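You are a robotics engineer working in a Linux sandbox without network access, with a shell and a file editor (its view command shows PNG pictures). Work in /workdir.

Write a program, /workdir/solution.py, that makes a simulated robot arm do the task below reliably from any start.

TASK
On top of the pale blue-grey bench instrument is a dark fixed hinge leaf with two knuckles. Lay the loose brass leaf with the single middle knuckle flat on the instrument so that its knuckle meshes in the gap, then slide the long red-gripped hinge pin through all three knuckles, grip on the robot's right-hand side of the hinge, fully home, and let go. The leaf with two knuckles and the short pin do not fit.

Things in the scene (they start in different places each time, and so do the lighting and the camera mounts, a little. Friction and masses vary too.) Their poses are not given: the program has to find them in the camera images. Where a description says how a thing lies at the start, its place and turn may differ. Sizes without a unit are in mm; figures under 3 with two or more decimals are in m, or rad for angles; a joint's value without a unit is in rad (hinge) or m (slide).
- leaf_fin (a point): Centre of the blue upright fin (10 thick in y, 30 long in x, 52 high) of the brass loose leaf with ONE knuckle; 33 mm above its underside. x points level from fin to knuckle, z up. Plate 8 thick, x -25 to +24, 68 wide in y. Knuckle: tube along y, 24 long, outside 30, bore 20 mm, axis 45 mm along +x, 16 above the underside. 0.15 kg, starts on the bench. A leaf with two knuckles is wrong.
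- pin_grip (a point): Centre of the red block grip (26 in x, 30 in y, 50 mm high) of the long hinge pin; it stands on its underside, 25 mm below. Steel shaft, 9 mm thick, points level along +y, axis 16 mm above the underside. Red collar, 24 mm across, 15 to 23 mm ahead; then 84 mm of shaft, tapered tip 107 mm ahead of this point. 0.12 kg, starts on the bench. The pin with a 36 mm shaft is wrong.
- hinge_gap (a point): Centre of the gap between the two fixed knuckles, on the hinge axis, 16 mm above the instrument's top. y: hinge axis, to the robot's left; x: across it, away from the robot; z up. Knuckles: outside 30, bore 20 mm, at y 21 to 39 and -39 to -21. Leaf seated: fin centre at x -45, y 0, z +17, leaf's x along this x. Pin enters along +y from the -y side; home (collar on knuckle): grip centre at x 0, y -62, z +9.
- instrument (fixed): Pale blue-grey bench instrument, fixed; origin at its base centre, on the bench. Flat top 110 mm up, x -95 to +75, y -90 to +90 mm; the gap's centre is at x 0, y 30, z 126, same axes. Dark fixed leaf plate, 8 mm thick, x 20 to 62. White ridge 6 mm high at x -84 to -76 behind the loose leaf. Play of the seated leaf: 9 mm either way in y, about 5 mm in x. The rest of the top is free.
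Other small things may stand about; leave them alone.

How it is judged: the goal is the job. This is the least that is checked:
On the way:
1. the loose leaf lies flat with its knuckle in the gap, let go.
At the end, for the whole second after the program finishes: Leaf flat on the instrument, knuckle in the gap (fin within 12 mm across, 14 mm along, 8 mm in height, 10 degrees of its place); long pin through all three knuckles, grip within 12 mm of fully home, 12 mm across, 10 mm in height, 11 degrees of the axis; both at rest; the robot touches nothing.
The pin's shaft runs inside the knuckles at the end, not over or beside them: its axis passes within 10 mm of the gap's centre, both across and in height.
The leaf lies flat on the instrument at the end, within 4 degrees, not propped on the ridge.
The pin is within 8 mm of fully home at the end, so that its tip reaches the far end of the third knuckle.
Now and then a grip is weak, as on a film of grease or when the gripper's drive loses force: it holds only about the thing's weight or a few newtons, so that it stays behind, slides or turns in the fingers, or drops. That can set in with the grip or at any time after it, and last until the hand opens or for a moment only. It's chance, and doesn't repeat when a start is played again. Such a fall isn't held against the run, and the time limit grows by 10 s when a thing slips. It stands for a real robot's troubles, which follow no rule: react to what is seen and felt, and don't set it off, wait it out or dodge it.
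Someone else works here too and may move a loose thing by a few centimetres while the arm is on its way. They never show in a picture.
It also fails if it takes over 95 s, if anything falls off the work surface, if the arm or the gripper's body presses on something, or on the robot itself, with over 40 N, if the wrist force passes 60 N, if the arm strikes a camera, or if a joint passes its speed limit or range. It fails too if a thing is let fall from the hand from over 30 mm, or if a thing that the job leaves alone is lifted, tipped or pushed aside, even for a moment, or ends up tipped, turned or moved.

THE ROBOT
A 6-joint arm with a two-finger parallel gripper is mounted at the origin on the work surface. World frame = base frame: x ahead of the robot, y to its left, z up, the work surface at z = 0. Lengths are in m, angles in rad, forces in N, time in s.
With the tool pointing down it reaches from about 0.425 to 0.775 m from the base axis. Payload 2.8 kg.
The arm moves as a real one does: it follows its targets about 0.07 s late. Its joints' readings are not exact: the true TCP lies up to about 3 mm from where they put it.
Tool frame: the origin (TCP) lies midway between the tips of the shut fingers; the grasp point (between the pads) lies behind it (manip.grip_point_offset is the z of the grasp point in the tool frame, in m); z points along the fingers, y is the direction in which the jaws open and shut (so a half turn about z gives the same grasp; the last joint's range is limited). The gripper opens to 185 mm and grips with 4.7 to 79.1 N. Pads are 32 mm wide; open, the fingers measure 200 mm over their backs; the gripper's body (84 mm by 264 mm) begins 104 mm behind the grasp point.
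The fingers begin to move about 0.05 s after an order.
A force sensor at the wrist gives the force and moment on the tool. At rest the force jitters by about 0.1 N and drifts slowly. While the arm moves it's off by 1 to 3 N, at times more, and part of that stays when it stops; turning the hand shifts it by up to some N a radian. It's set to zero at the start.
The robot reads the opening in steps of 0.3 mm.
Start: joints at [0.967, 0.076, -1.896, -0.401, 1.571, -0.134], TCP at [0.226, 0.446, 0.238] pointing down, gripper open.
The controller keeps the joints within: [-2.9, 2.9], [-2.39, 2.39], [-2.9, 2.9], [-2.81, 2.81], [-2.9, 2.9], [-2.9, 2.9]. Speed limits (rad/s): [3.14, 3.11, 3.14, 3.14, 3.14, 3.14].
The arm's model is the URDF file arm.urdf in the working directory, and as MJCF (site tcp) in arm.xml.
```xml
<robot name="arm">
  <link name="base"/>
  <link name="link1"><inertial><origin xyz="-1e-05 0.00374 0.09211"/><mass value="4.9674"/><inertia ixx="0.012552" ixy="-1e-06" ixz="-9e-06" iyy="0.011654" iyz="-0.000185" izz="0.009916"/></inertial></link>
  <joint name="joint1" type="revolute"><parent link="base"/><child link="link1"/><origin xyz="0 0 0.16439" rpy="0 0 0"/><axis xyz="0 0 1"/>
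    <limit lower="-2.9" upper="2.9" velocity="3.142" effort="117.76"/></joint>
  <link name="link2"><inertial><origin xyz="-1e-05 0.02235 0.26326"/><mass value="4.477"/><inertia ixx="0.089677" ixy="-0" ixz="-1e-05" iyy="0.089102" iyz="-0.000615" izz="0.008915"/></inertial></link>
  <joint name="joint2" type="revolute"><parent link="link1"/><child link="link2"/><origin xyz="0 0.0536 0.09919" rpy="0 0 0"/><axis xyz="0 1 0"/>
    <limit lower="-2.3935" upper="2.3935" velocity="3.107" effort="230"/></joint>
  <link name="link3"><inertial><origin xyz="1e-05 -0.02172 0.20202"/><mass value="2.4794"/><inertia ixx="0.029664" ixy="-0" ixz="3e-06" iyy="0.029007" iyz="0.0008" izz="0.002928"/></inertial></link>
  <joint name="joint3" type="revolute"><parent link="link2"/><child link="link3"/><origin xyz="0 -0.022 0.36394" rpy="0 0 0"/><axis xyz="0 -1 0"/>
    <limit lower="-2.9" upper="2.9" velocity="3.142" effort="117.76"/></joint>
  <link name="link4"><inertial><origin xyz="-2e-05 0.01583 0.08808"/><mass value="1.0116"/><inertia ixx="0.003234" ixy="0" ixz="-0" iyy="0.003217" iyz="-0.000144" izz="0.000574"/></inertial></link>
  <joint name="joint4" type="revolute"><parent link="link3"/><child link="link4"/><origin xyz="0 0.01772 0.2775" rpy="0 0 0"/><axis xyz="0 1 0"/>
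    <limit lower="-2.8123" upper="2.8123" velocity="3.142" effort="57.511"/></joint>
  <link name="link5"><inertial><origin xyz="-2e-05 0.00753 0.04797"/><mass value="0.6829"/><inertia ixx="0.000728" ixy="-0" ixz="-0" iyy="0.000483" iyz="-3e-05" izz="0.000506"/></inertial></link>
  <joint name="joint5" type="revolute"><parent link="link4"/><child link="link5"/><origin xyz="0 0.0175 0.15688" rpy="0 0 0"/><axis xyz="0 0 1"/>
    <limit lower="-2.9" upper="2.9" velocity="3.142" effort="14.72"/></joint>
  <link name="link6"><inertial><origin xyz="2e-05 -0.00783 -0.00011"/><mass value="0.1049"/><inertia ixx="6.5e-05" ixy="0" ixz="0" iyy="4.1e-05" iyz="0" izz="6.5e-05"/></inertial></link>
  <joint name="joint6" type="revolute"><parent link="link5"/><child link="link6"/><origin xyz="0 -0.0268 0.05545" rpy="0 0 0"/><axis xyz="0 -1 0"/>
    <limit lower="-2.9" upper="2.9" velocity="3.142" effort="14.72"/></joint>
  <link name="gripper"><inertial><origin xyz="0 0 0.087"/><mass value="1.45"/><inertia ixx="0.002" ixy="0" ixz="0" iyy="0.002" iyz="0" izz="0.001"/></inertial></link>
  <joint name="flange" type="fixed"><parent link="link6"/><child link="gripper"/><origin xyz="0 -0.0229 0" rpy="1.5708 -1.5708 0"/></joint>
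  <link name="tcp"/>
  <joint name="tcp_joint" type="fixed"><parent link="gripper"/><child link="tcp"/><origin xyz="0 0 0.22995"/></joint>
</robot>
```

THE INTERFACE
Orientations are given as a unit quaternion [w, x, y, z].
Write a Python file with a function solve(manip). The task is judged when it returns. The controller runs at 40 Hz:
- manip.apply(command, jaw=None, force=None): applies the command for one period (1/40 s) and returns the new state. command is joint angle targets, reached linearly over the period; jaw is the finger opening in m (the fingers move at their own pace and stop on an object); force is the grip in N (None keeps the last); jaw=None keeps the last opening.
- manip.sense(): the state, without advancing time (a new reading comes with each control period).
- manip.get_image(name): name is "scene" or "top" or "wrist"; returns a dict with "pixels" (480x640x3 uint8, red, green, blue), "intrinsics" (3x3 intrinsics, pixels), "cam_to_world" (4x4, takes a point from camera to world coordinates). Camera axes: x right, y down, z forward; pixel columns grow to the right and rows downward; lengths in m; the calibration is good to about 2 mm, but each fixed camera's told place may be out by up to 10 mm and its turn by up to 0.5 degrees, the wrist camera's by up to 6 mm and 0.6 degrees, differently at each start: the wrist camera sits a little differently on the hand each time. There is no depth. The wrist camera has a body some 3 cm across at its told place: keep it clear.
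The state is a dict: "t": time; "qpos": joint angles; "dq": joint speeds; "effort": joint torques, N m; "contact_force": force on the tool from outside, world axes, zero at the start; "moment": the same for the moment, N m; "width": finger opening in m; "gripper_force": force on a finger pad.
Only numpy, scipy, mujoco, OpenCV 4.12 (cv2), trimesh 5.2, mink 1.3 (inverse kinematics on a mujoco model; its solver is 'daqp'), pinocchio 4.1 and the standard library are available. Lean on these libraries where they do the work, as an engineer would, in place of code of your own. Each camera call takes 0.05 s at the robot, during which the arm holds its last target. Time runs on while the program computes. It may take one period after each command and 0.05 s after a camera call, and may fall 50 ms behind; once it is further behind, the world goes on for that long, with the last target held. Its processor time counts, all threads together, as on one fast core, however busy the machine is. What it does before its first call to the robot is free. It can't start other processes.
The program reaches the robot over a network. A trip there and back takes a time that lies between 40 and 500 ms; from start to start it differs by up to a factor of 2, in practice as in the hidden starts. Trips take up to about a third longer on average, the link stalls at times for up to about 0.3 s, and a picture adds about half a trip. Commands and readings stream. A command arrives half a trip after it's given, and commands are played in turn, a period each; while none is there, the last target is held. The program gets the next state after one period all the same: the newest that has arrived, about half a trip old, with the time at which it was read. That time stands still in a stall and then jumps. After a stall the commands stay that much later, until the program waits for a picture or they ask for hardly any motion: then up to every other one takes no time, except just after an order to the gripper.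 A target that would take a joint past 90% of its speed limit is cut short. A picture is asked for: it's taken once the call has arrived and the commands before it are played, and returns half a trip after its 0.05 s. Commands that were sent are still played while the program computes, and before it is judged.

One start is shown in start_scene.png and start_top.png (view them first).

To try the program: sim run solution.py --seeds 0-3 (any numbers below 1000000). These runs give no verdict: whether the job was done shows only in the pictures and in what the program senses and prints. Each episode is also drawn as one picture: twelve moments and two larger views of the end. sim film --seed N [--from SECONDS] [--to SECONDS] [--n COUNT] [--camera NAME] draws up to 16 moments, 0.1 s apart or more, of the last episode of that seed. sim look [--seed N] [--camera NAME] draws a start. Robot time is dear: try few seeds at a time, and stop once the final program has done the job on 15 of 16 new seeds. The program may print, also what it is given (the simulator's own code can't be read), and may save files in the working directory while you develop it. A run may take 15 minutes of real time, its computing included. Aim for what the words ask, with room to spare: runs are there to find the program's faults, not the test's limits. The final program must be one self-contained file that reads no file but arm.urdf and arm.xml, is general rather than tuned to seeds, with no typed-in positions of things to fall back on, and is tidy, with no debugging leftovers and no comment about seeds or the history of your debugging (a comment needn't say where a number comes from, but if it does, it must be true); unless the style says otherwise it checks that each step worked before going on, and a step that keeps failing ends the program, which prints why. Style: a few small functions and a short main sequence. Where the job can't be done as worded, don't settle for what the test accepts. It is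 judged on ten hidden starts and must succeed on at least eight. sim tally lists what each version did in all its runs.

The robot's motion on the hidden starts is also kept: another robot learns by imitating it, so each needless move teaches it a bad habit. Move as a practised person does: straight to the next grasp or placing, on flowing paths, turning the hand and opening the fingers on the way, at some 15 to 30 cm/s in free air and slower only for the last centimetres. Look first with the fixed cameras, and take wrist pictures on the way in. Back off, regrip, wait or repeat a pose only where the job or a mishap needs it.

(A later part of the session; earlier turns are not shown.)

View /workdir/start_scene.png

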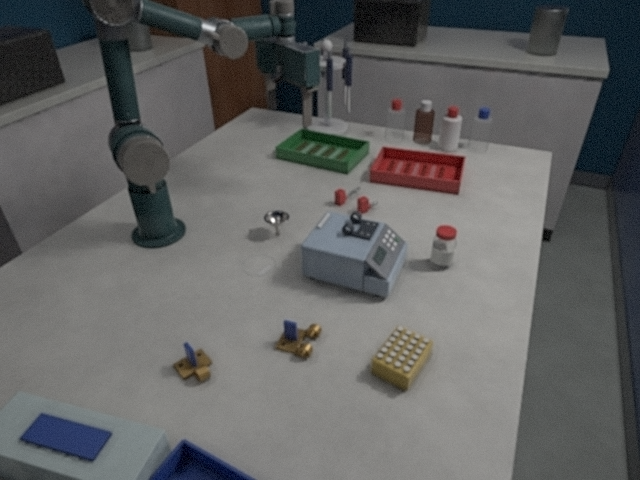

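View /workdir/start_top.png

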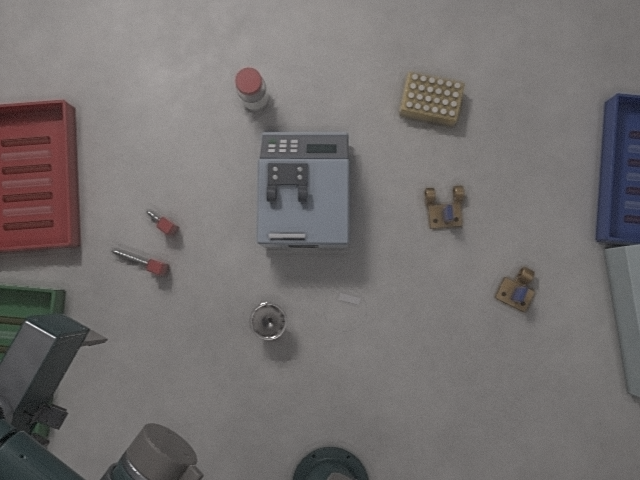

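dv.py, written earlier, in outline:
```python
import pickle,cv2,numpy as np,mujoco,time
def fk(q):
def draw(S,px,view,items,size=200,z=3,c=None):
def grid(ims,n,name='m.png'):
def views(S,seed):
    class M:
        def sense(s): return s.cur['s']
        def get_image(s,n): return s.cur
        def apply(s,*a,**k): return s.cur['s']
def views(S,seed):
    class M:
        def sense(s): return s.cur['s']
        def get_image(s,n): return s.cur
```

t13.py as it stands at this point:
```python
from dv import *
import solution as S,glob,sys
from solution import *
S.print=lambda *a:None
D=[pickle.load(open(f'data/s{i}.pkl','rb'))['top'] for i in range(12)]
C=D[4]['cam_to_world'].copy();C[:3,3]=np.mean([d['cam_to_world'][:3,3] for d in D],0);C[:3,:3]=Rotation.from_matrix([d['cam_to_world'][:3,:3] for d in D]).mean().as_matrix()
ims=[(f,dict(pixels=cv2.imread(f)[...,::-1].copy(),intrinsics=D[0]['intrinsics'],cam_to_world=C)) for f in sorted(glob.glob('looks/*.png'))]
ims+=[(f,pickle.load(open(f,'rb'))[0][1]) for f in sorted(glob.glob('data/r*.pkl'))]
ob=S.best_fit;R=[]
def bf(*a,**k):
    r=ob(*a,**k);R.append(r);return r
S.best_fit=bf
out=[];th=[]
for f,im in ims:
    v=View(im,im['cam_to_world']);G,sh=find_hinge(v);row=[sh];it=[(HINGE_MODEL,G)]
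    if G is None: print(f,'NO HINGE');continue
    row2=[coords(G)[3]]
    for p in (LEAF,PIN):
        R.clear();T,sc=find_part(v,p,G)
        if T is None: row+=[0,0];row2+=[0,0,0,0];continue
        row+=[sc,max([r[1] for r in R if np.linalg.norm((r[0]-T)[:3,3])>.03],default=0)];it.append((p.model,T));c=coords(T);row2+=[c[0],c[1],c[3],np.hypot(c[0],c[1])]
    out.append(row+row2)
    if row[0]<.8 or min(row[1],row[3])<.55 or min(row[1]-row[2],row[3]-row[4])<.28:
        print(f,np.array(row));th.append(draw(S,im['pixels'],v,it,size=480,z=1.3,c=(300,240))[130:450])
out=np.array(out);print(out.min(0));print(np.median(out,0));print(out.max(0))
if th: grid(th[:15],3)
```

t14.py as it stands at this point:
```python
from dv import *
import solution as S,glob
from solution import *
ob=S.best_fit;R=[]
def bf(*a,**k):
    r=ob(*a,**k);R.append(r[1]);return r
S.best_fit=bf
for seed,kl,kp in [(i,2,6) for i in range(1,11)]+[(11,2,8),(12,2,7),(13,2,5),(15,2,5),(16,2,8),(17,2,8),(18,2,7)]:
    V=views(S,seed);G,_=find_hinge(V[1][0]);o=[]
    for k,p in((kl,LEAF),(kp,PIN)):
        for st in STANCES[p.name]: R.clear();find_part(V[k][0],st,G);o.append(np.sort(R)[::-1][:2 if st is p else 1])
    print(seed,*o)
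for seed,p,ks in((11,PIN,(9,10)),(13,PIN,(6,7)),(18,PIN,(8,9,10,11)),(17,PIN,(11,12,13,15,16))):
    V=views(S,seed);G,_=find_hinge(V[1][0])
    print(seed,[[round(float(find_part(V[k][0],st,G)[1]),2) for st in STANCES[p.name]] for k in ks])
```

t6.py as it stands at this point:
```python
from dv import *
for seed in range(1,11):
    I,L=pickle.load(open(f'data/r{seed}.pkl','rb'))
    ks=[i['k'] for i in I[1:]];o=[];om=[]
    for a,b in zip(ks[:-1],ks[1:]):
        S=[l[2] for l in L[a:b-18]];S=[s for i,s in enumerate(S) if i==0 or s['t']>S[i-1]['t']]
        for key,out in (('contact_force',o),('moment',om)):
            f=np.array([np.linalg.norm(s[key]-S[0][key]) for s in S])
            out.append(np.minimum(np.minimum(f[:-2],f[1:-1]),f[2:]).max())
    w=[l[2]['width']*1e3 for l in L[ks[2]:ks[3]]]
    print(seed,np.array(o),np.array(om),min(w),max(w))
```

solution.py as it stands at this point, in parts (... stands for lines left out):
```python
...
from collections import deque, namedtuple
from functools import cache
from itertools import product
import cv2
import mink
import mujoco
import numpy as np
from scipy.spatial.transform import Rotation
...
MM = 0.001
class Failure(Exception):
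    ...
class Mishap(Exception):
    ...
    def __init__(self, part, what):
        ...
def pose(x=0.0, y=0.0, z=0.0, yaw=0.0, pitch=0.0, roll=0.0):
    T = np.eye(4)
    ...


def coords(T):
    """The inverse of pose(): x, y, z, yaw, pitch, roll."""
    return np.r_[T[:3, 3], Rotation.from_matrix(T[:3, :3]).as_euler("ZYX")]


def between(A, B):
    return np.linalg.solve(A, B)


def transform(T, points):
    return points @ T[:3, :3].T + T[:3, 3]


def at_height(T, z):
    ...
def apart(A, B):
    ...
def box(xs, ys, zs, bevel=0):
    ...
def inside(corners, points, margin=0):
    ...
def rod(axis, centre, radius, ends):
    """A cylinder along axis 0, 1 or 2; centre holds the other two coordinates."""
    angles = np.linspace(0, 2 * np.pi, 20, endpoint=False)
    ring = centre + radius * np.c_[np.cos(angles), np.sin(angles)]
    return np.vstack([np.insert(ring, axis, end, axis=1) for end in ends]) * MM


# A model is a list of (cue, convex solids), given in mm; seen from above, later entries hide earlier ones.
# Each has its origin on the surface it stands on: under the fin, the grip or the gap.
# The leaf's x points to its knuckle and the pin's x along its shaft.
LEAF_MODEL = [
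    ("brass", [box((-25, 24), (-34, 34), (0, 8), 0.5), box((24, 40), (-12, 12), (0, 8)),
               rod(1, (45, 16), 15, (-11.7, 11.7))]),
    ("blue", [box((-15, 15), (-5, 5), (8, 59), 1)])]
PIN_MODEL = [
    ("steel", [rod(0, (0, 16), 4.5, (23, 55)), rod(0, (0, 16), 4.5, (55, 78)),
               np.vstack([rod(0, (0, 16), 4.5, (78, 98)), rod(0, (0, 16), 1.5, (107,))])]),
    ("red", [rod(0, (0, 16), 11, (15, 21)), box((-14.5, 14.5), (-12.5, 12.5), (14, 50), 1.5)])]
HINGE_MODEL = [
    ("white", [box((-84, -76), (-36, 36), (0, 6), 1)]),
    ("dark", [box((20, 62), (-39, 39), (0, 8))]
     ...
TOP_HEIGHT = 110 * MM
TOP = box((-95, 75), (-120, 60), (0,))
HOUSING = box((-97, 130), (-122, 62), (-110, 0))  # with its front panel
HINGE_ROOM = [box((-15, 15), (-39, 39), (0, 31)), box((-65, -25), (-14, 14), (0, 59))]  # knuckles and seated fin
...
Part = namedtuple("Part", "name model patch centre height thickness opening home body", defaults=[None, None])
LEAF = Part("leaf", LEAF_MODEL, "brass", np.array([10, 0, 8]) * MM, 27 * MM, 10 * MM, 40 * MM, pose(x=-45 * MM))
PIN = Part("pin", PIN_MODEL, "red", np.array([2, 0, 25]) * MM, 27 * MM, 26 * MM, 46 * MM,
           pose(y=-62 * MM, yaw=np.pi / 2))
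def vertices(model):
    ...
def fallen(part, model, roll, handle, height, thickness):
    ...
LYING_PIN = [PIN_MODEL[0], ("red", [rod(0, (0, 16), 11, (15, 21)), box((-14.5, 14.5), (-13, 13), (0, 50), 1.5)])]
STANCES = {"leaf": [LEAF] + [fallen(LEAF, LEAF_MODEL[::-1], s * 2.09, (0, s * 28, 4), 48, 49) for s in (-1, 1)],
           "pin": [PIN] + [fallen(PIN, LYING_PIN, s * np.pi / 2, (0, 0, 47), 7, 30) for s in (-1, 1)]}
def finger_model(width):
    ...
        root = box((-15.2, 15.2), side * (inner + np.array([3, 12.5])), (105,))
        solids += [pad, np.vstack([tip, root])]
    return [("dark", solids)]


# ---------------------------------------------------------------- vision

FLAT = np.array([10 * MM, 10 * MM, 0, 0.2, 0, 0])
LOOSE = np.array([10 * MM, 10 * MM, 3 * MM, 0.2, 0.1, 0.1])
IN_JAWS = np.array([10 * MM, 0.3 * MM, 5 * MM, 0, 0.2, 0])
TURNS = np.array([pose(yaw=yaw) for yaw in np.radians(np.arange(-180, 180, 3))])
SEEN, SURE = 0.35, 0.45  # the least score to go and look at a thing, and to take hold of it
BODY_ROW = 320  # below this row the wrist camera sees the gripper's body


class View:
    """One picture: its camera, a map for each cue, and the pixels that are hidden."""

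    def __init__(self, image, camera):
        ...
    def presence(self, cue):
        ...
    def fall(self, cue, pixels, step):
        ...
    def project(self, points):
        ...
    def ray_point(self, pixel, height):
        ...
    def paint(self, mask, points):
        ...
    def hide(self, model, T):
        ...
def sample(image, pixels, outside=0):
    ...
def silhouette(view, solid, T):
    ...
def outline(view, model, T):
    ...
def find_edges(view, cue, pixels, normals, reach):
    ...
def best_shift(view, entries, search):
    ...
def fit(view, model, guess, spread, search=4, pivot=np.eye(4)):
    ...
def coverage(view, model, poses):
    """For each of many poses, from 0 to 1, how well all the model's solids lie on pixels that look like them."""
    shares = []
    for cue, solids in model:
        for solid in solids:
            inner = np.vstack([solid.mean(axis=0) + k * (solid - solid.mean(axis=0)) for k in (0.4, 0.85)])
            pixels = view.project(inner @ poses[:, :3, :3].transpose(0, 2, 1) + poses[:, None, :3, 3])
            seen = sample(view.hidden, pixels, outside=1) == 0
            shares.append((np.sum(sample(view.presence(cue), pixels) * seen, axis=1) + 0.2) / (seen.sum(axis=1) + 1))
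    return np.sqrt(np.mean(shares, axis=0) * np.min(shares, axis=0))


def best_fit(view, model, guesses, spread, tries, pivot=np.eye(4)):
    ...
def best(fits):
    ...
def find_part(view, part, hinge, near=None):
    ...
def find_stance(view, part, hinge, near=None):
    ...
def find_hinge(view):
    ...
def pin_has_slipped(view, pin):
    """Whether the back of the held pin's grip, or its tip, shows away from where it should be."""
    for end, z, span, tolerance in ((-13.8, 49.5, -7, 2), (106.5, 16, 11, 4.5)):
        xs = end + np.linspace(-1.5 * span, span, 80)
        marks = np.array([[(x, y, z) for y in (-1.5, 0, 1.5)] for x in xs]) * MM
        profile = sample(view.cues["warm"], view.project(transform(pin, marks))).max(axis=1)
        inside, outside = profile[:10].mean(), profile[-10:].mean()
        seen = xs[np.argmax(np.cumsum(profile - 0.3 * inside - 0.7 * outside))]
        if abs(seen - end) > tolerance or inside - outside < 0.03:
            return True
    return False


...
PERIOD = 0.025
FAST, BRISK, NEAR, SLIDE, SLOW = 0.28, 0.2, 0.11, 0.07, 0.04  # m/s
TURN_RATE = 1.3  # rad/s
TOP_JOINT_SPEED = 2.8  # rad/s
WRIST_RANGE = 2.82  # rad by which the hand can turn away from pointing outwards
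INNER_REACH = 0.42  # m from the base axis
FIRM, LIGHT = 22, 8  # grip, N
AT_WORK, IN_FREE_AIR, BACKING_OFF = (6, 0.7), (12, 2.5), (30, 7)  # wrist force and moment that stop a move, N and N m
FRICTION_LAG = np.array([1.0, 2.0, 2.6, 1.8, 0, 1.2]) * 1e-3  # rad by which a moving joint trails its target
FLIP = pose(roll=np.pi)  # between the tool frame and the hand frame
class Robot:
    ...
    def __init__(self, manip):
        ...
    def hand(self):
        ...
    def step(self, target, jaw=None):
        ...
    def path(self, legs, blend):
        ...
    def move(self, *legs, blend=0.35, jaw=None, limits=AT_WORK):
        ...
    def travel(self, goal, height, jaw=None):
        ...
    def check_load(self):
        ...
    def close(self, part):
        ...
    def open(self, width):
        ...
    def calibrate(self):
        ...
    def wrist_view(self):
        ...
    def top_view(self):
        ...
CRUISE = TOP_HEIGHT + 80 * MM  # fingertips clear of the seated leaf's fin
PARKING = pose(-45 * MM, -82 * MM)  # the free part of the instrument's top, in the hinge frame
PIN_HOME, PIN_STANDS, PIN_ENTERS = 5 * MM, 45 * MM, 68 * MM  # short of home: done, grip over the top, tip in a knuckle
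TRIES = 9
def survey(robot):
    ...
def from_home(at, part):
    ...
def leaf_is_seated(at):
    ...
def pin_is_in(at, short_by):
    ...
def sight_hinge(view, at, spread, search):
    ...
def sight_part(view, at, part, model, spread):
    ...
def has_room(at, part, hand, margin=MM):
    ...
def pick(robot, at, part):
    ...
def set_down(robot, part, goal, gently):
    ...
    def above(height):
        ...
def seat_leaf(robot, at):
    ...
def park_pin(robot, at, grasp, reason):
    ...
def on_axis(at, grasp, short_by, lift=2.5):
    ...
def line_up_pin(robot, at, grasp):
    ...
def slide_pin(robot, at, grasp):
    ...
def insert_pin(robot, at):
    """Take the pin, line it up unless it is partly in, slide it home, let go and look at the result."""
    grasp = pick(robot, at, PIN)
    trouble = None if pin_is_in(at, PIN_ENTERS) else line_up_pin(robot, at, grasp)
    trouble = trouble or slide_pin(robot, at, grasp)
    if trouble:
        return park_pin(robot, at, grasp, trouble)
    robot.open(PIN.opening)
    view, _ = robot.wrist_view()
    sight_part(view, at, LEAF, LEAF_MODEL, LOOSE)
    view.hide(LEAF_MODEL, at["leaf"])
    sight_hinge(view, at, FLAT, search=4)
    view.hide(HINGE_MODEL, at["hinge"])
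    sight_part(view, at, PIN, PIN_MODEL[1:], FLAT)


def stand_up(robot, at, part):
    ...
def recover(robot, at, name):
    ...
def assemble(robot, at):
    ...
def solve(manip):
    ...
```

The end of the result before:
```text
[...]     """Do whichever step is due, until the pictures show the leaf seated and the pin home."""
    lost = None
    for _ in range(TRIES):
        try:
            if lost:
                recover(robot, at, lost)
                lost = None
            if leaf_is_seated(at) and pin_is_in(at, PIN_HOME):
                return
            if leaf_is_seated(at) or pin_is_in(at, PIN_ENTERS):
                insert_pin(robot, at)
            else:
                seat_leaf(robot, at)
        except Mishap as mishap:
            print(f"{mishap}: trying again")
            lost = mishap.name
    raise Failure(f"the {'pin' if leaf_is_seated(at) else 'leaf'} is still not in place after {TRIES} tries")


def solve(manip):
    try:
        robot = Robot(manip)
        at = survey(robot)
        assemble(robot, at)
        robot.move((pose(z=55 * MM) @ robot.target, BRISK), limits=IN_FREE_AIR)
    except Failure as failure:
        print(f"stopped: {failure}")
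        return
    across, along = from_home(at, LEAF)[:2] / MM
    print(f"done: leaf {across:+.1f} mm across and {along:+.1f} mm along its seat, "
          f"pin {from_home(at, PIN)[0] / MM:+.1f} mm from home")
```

```bash
cd /workdir; python3 - <<'E'
s=open('solution.py').read()
def rep(a,b,n=1):
    global s
    assert s.count(a)==n,(a,s.count(a))
    s=s.replace(a,b)
rep('''    sight_part(view, at, LEAF, LEAF_MODEL, LOOSE)
    view.hide(LEAF_MODEL, at["leaf"])
    sight_hinge(view, at, FLAT, search=4)
    view.hide(HINGE_MODEL, at["hinge"])
    sight_part(view, at, PIN, PIN_MODEL[1:], FLAT)
''','''    sight_hinge(view, at, FLAT, search=4)
    view.hide(HINGE_MODEL, at["hinge"])
    sight_part(view, at, PIN, PIN_MODEL[1:], FLAT)
    sight_part(view, at, LEAF, LEAF_MODEL, LOOSE)
''')
rep('''        inside, outside = profile[:10].mean(), profile[-10:].mean()
        seen = xs[np.argmax(np.cumsum(profile - 0.3 * inside - 0.7 * outside))]
        if abs(seen - end) > tolerance or inside - outside < 0.03:''','''        on, off = profile[:10].mean(), profile[-10:].mean()
        seen = xs[np.argmax(np.cumsum(profile - 0.3 * on - 0.7 * off))]
        if abs(seen - end) > tolerance or on - off < 0.03:''')
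rep("# the least score to go and look at a thing, and to take hold of it","# the least score for a thing known to be in view, and for one that may not be")
rep("# below this row the wrist camera sees the gripper's body","# below this row the gripper's body may block the wrist camera's view")
rep('''# Each has its origin on the surface''','''# They are the shapes that show in the cue's colour, which can be a little smaller than the things themselves.
# Each has its origin on the surface''')
rep('''FLAT = np.array''','''# How far a fit may stray from its guess in x, y, z, yaw, pitch and roll.
FLAT = np.array''')
rep('''def between(A, B):
''','''def between(A, B):
    """Pose B in frame A."""
''')
open('solution.py','w').write(s)
E
cat > t15.py <<'E'
from dv import *
import solution as S
from solution import *
of=S.fit;R=[]
def f(*a,**k):
    r=of(*a,**k);R.append(r[1]);return r
for seed in list(range(1,13))+[15,16,23]:
    V=views(S,seed);v,h,px=V[-1];G=at_height(h@pose(x=.062,yaw=-np.pi/2),.11)
    at=dict(hinge=G,pin=G@PIN.home,leaf=G@LEAF.home);S.fit=f;R.clear()
    sight_hinge(v,at,FLAT,4);v.hide(HINGE_MODEL,at['hinge']);sight_part(v,at,PIN,PIN_MODEL[1:],FLAT);sight_part(v,at,LEAF,LEAF_MODEL,LOOSE);S.fit=of
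    v,h,px=V[-2];x=between(at['pin'],V[-1][1])[0,3]
    print(seed,np.array(R),from_home(at,LEAF)*U,(from_home(at,PIN)*U)[[0,1,3]])
E
python3 t15.py; awk 'length>120' solution.py; sim run solution.py --seeds 300-307
```

```text
1 [0.65 1.   0.94] [ 0.85  0.19 -2.82 -0.13 -0.5  -0.56] [ 0.85 -0.01  2.81]
2 [0.74 0.98 0.96] [-0.1  -0.49 -2.09  0.16 -0.28 -0.41] [-0.7  -0.51  1.97]
3 [0.58 0.94 0.99] [ 0.06  0.91 -2.18  0.8  -2.   -0.88] [-0.22 -0.46  1.69]
4 [0.76 0.97 0.92] [ 1.19  0.39 -2.28 -0.1  -0.03 -0.05] [ 0.12 -0.77  0.72]
5 [0.75 1.   0.93] [ 2.66 -0.49 -1.9  -0.17  0.16 -0.25] [ 0.64 -0.88  2.61]
6 [0.69 0.9  0.93] [ 1.36  0.89 -1.97 -0.16  0.37 -0.12] [ 0.75 -0.97  3.4 ]
7 [0.68 0.91 0.99] [ 1.15 -0.4  -2.28 -0.23 -0.05 -0.23] [ 0.56  0.18 -0.05]
8 [0.76 0.78 0.99] [ 1.84  0.67 -2.77  0.17 -0.49 -0.3 ] [-2.06  1.21 -0.24]
9 [0.76 0.83 0.92] [ 2.45  0.16 -1.64  0.27  0.07 -0.45] [0.86 0.92 0.76]
10 [0.72 1.   0.98] [-0.57 -0.53 -1.95  0.   -1.82 -0.54] [ 1.11 -0.8   2.34]
11 [0.77 0.99 0.98] [ 0.71  0.51 -3.14 -0.1  -0.79 -0.28] [ 0.97  0.84 -0.1 ]
12 [0.7  0.83 0.96] [-0.08  0.73 -2.43  0.18 -0.02 -0.06] [ 0.63 -0.26 -0.61]
15 [0.71 0.99 1.  ] [ 0.07  0.57 -2.88  0.29 -2.4  -0.11] [ 0.56 -0.14  0.79]
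16 [0.76 0.98 0.99] [-0.42 -0.91 -2.13  1.45 -2.23 -0.39] [-1.42  0.89  0.94]
23 [0.73 0.75 0.98] [ 0.79  0.39 -2.43 -0.47 -0.16 -0.13] [-2.14 -0.18  1.52]
seed 300: ran (22.62 s, 0.12 s of it while the program computed)
  peaks (forces smoothed over 0.04 s; joint_speed as a share of its limit): {'wrist_N': 4.85, 'joint_speed': 0.35}; upsets: ['leaf was moved 15 mm at 3.2 s']
  printed:
    done: leaf +0.8 mm across and -0.0 mm along its seat, pin +0.7 mm from home
seed 301: ran (22.27 s, 0.05 s of it while the program computed)
  peaks (forces smoothed over 0.04 s; joint_speed as a share of its limit): {'wrist_N': 4.77, 'joint_speed': 0.34}; upsets: ['leaf was moved 23 mm at 2.7 s']
  printed:
    done: leaf +0.4 mm across and +1.5 mm along its seat, pin -1.9 mm from home
seed 302: ran (27.42 s, 0.3 s of it while the program computed)
  peaks (forces smoothed over 0.04 s; joint_speed as a share of its limit): {'wrist_N': 5.63, 'joint_speed': 0.38}; upsets: ['leaf was moved 35 mm at 3.0 s']
  printed:
    the leaf does not lie as it seemed to: trying again
    done: leaf +0.6 mm across and +0.7 mm along its seat, pin +1.4 mm from home
seed 303: ran (23.2 s, 0.12 s of it while the program computed)
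  peaks (forces smoothed over 0.04 s; joint_speed as a share of its limit): {'wrist_N': 4.42, 'joint_speed': 0.33}
  printed:
    done: leaf +0.2 mm across and +0.9 mm along its seat, pin +0.9 mm from home
seed 304: ran (23.91 s, 0.12 s of it while the program computed)
  peaks (forces smoothed over 0.04 s; joint_speed as a share of its limit): {'wrist_N': 5.69, 'joint_speed': 0.34}
  printed:
    done: leaf -1.4 mm across and -0.6 mm along its seat, pin +1.2 mm from home
seed 305: ran (23.46 s, 0.17 s of it while the program computed)
  peaks (forces smoothed over 0.04 s; joint_speed as a share of its limit): {'wrist_N': 4.5, 'joint_speed': 0.36}; upsets: ['leaf was moved 32 mm at 2.9 s']
  printed:
    done: leaf +0.7 mm across and +0.0 mm along its seat, pin +0.3 mm from home
seed 306: ran (31.82 s)
  peaks (forces smoothed over 0.04 s; joint_speed as a share of its limit): {'wrist_N': 10.6, 'joint_speed': 0.44}; upsets: ['leaf was moved 31 mm at 2.6 s']
  printed:
    the pin has slipped in the fingers: setting the pin down
    done: leaf +0.6 mm across and +0.7 mm along its seat, pin +1.6 mm from home
seed 307: ran (23.89 s, 0.06 s of it while the program computed)
  peaks (forces smoothed over 0.04 s; joint_speed as a share of its limit): {'wrist_N': 4.65, 'joint_speed': 0.24}
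  printed:
    done: leaf -0.0 mm across and +0.7 mm along its seat, pin -0.1 mm from home
seed 300 drawn, picture: /workdir/pics/film_53_300.png
seed 301 drawn, picture: /workdir/pics/film_53_301.png
seed 302 drawn, picture: /workdir/pics/film_53_302.png
seed 303 drawn, picture: /workdir/pics/film_53_303.png
seed 304 drawn, picture: /workdir/pics/film_53_304.png
seed 305 drawn, picture: /workdir/pics/film_53_305.png
seed 306 drawn, picture: /workdir/pics/film_53_306.png
seed 307 drawn, picture: /workdir/pics/film_53_307.png
8 run
```

```bash
cd /workdir; sim film --seed 306 --from 14.5 --to 20.5 --n 16 --camera wrist; sim film --seed 302 --from 4 --to 8.5 --n 8 --camera wrist; python3 - <<'E'
from dv import *
import glob
grid([cv2.imread(f'pics/film_53_{s}.png')[740:1000,130:480] for s in range(300,308)],4)
E
```

View /workdir/m.png

```text
picture: /workdir/pics/part_4_306.png
picture: /workdir/pics/part_5_302.png
```

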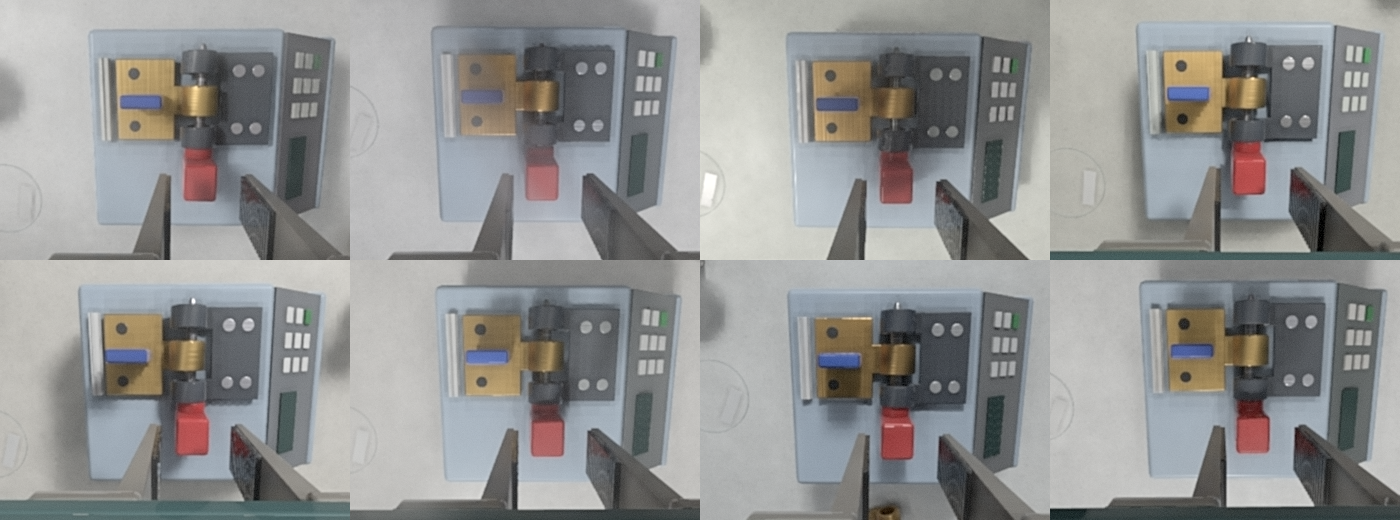

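View /workdir/pics/part_4_306.png

View /workdir/pics/part_5_302.png

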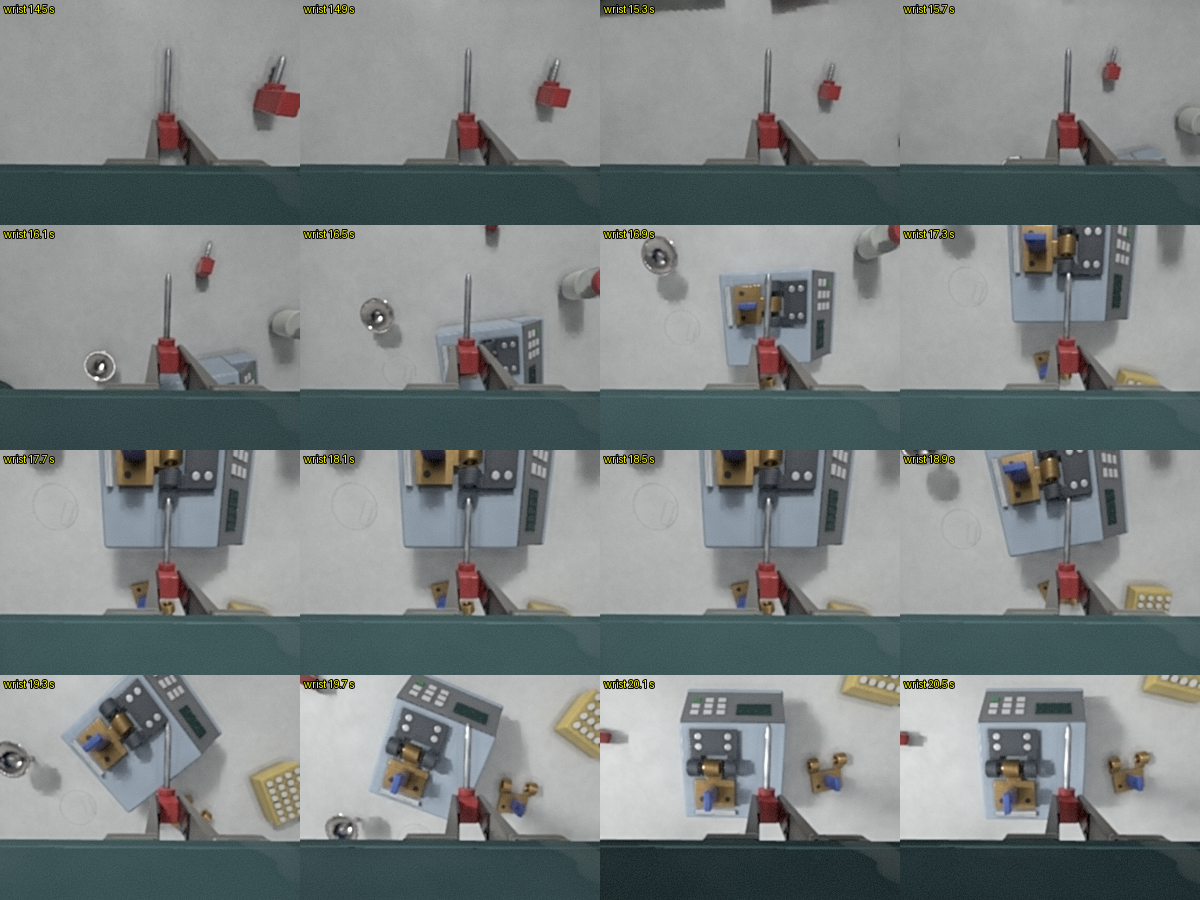

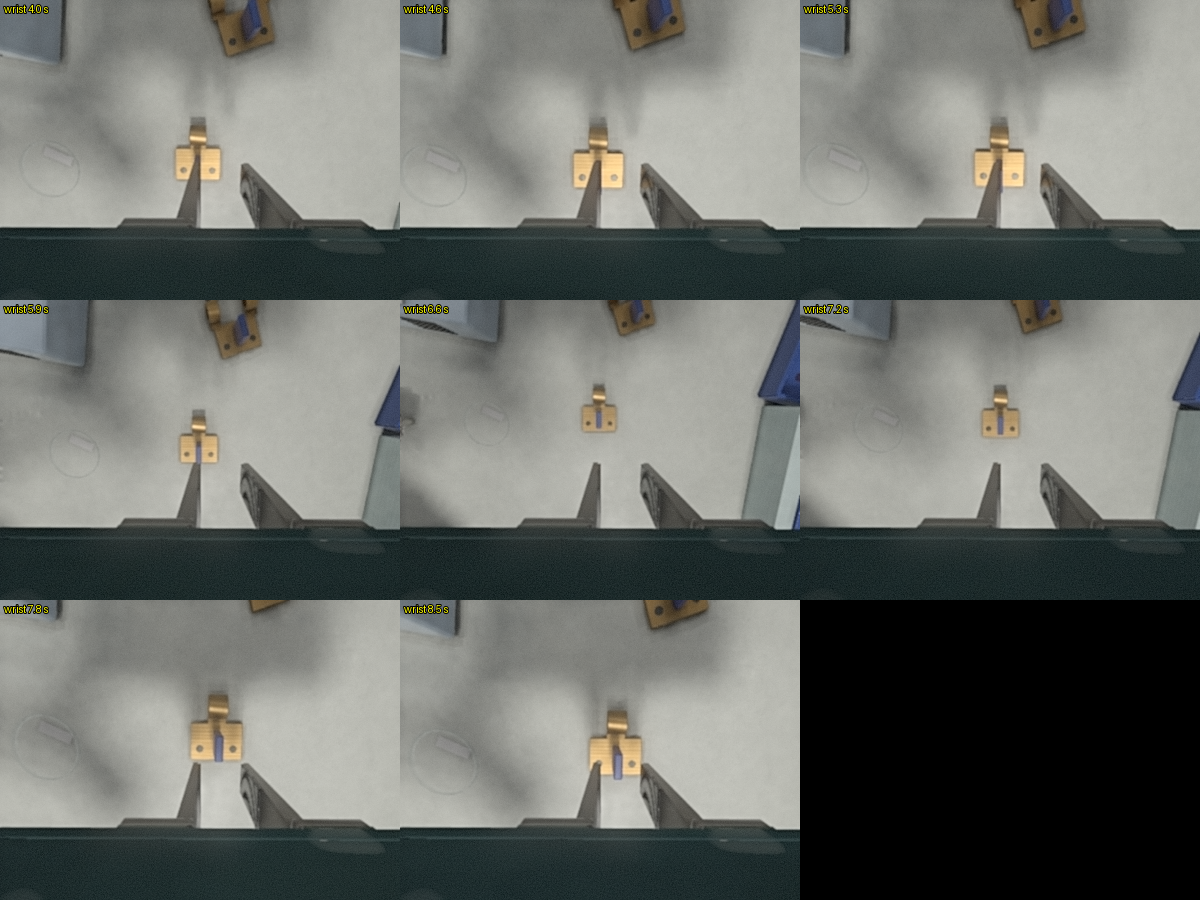

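```bash
cd /workdir; python3 - <<'E'
s=open('solution.py').read()
def rep(a,b,n=1):
    global s
    assert s.count(a)==n,(a,s.count(a))
    s=s.replace(a,b)
rep('''    for end, z, span, tolerance in ((-13.8, 49.5, -7, 2), (106.5, 16, 11, 4.5)):
''','''    back, tip = (view.presence("red"), -15, 49.5, -7, 2), (view.cues["warm"], 106.5, 16, 11, 4.5)
    for cue, end, z, span, tolerance in (back, tip):
''')
rep('sample(view.cues["warm"], view.project','sample(cue, view.project')
rep('''    shares = []
    for cue, solids in model:''','''    shares, weakest = [], 1
    for cue, solids in model:''')
rep('''    return np.sqrt(np.mean(shares, axis=0) * np.min(shares, axis=0))''','''            if cue != "blue":  # both leaves have the fin, and a finger can hide it
                weakest = np.minimum(weakest, shares[-1])
    return np.sqrt(np.mean(shares, axis=0) * weakest)''')
open('solution.py','w').write(s)
open('dbg.py','w').write(s.replace("        if abs(seen - end) > tol","        print(round(seen-end,1),round(on-off,2),end=' | ')\n        if abs(seen - end) > tol"))
E
python3 t13.py; python3 t14.py
cat > t16.py <<'E'
from dv import *
import dbg as S,sys
from dbg import *
for seed,kp,ke in [(i,6,8) for i in range(1,11)]+[(12,7,8),(15,5,6),(16,8,9),(17,8,9)]+eval(sys.argv[1]):
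    V=views(S,seed);I,L=pickle.load(open(f'data/r{seed}.pkl','rb'));G,_=find_hinge(V[1][0]);T,_=find_part(V[kp][0],PIN,G)
    k=next(k for k in range(I[kp]['k'],len(L)) if L[k][2]['gripper_force']>17)
    x,_,z=between(T,fk(L[k][2]['qpos']))[:3,3];v,h,px=V[ke];print(seed,end=': ');print(pin_has_slipped(v,h@pose(-x,0,-z)))
E
python3 t16.py '[]'
```

```text
data/r2.pkl [0.92 0.77 0.26 0.51 0.28]
[ 0.85  0.67  0.12  0.51  0.08 -0.22  0.32 -0.41 -0.47  0.41  0.31  0.2   1.12  0.44]
[ 0.94  0.77  0.26  0.8   0.19 -0.04  0.51 -0.31 -0.03  0.59  0.5   0.31  1.62  0.59]
[ 0.99  0.85  0.37  0.96  0.44  0.23  0.65 -0.13  0.45  0.7   0.68  0.49  2.01  0.73]
1 [0.91 0.11] [0.11] [0.17] [0.67 0.1 ] [0.25] [0.25]
2 [0.88] [0.06] [0.14] [0.92 0.28] [0.36] [0.34]
3 [0.85] [0.13] [0.14] [0.88 0.29] [0.31] [0.39]
4 [0.82] [0.1] [0.14] [0.78 0.12] [0.36] [0.41]
5 [0.9] [0.13] [0.15] [0.88 0.22] [0.43] [0.27]
6 [0.87 0.01] [0.11] [0.14] [0.84 0.21] [0.37] [0.27]
7 [0.85 0.02] [0.11] [0.12] [0.72 0.13] [0.28] [0.32]
8 [0.93 0.11] [0.1] [0.09] [0.82 0.19] [0.26] [0.28]
9 [0.94 0.03] [0.22] [0.15] [0.6  0.09] [0.33] [0.29]
10 [0.93 0.02] [0.12] [0.13] [0.66 0.11] [0.23] [0.23]
11 [0.86 0.09] [0.07] [0.1] [0.6  0.25] [0.22] [0.3]
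12 [0.87 0.07] [0.19] [0.1] [0.73 0.15] [0.3] [0.32]
13 [0.86] [0.12] [0.17] [0.94 0.13] [0.27] [0.38]
15 [0.83] [0.09] [0.09] [0.88] [0.26] [0.35]
16 [0.89 0.19] [0.19] [0.13] [0.66 0.17] [0.29] [0.27]
17 [0.83 0.04] [0.1] [0.16] [0.85 0.21] [0.33] [0.36]
18 [0.91 0.17] [0.11] [0.14] [0.85 0.28] [0.41] [0.39]
11 [[0.35, 0.65, 0.33], [0.51, 0.54, 0.32]]
13 [[0.17, 0.12, 0.11], [0.21, 0.15, 0.14]]
18 [[0.34, 0.44, 0.25], [0.24, 0.24, 0.13], [0.15, 0.21, 0.09], [0.44, 0.24, 0.25]]
17 [[0.22, 0.15, 0.13], [0.46, 0.42, 0.36], [0.36, 0.33, 0.1], [0.93, 0.28, 0.44], [0.73, 0.2, 0.41]]
1: 1.6 1.0 | 0.9 0.08 | False
2: 0.8 1.0 | 0.9 0.09 | False
3: 1.0 0.99 | 1.3 0.15 | False
4: 0.8 1.0 | -0.1 0.08 | False
5: 1.0 1.0 | 1.6 0.13 | False
6: 1.4 1.0 | 1.3 0.13 | False
7: 1.2 0.99 | 1.3 0.15 | False
8: 0.8 0.99 | -0.5 0.06 | False
9: 1.4 1.0 | 1.6 0.07 | False
10: 1.0 1.0 | 1.3 0.11 | False
12: 0.5 0.99 | -1.2 0.11 | False
15: 0.8 1.0 | 0.6 0.09 | False
16: 0.5 0.99 | -2.2 0.1 | False
17: 9.6 0.02 | True
```

```bash
cd /workdir; sed -i 's/(view.presence("red"), -15, 49.5/(view.presence("red"), -14, 49.5/' solution.py; cp data/new_3709672.pkl data/r99.pkl; python3 - <<'E'
from dv import *
import solution as S
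from solution import *
V=views(S,99);G,_=find_hinge(V[1][0])
for k in (3,4,5): print([round(float(find_part(V[k][0],st,G)[1]),2) for st in STANCES['leaf']])
E
rm data/r99.pkl; sim run solution.py --seeds 302,306 | grep -v drawn;  sim run solution.py --seeds 400-407
```

```text
[0.13, 0.19, 0.85]
[0.08, 0.25, 0.77]
[0.92, 0.1, 0.1]
seed 302: ran (26.24 s, 0.12 s of it while the program computed)
  peaks (forces smoothed over 0.04 s; joint_speed as a share of its limit): {'wrist_N': 30.07, 'joint_speed': 0.33}; upsets: ['leaf was moved 35 mm at 3.0 s']
  printed:
    stopped: the hand keeps running into something
seed 306: ran (31.79 s)
  peaks (forces smoothed over 0.04 s; joint_speed as a share of its limit): {'wrist_N': 17.11, 'joint_speed': 0.44}; upsets: ['leaf was moved 31 mm at 2.6 s']
  printed:
    the pin has slipped in the fingers: setting the pin down
    done: leaf +0.7 mm across and +0.6 mm along its seat, pin +1.6 mm from home
2 run
seed 400: ran (23.75 s)
  peaks (forces smoothed over 0.04 s; joint_speed as a share of its limit): {'wrist_N': 4.63, 'joint_speed': 0.33}
  printed:
    done: leaf +0.9 mm across and +0.2 mm along its seat, pin +0.3 mm from home
seed 401: ran (22.84 s, 0.07 s of it while the program computed)
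  peaks (forces smoothed over 0.04 s; joint_speed as a share of its limit): {'wrist_N': 4.16, 'joint_speed': 0.28}; upsets: ['leaf was moved 19 mm at 3.2 s']
  printed:
    done: leaf +0.2 mm across and +0.0 mm along its seat, pin +0.4 mm from home
seed 402: ran (24.04 s, 0.11 s of it while the program computed)
  peaks (forces smoothed over 0.04 s; joint_speed as a share of its limit): {'wrist_N': 5.28, 'joint_speed': 0.29}; upsets: ['leaf was moved 20 mm at 3.0 s']
  printed:
    done: leaf +1.5 mm across and +0.5 mm along its seat, pin +1.1 mm from home
seed 403: ran (31.25 s, 0.12 s of it while the program computed)
  peaks (forces smoothed over 0.04 s; joint_speed as a share of its limit): {'wrist_N': 15.46, 'joint_speed': 0.26}; upsets: ['leaf was moved 28 mm at 3.2 s']
  printed:
    the pin is held only weakly: trying again
    done: leaf +0.3 mm across and +1.4 mm along its seat, pin +0.7 mm from home
seed 404: ran (24.11 s, 0.1 s of it while the program computed)
  peaks (forces smoothed over 0.04 s; joint_speed as a share of its limit): {'wrist_N': 4.73, 'joint_speed': 0.27}; upsets: ['leaf was moved 27 mm at 3.5 s']
  printed:
    done: leaf +1.2 mm across and +0.4 mm along its seat, pin +0.8 mm from home
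seed 405: ran (23.4 s)
  peaks (forces smoothed over 0.04 s; joint_speed as a share of its limit): {'wrist_N': 16.58, 'joint_speed': 0.27}
  printed:
    done: leaf +0.9 mm across and +0.0 mm along its seat, pin +1.0 mm from home
seed 406: ran (23.15 s)
  peaks (forces smoothed over 0.04 s; joint_speed as a share of its limit): {'wrist_N': 4.29, 'joint_speed': 0.33}
  printed:
    done: leaf -0.1 mm across and +0.8 mm along its seat, pin +0.4 mm from home
seed 407: ran (32.56 s, 0.13 s of it while the program computed)
  peaks (forces smoothed over 0.04 s; joint_speed as a share of its limit): {'wrist_N': 10.52, 'joint_speed': 0.45}
  printed:
    the pin has slipped in the fingers: setting the pin down
    done: leaf -0.1 mm across and +0.8 mm along its seat, pin +0.8 mm from home
seed 400 drawn, picture: /workdir/pics/film_63_400.png
seed 401 drawn, picture: /workdir/pics/film_63_401.png
seed 402 drawn, picture: /workdir/pics/film_63_402.png
seed 403 drawn, picture: /workdir/pics/film_63_403.png
seed 404 drawn, picture: /workdir/pics/film_63_404.png
seed 405 drawn, picture: /workdir/pics/film_63_405.png
seed 406 drawn, picture: /workdir/pics/film_63_406.png
seed 407 drawn, picture: /workdir/pics/film_63_407.png
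8 run
```

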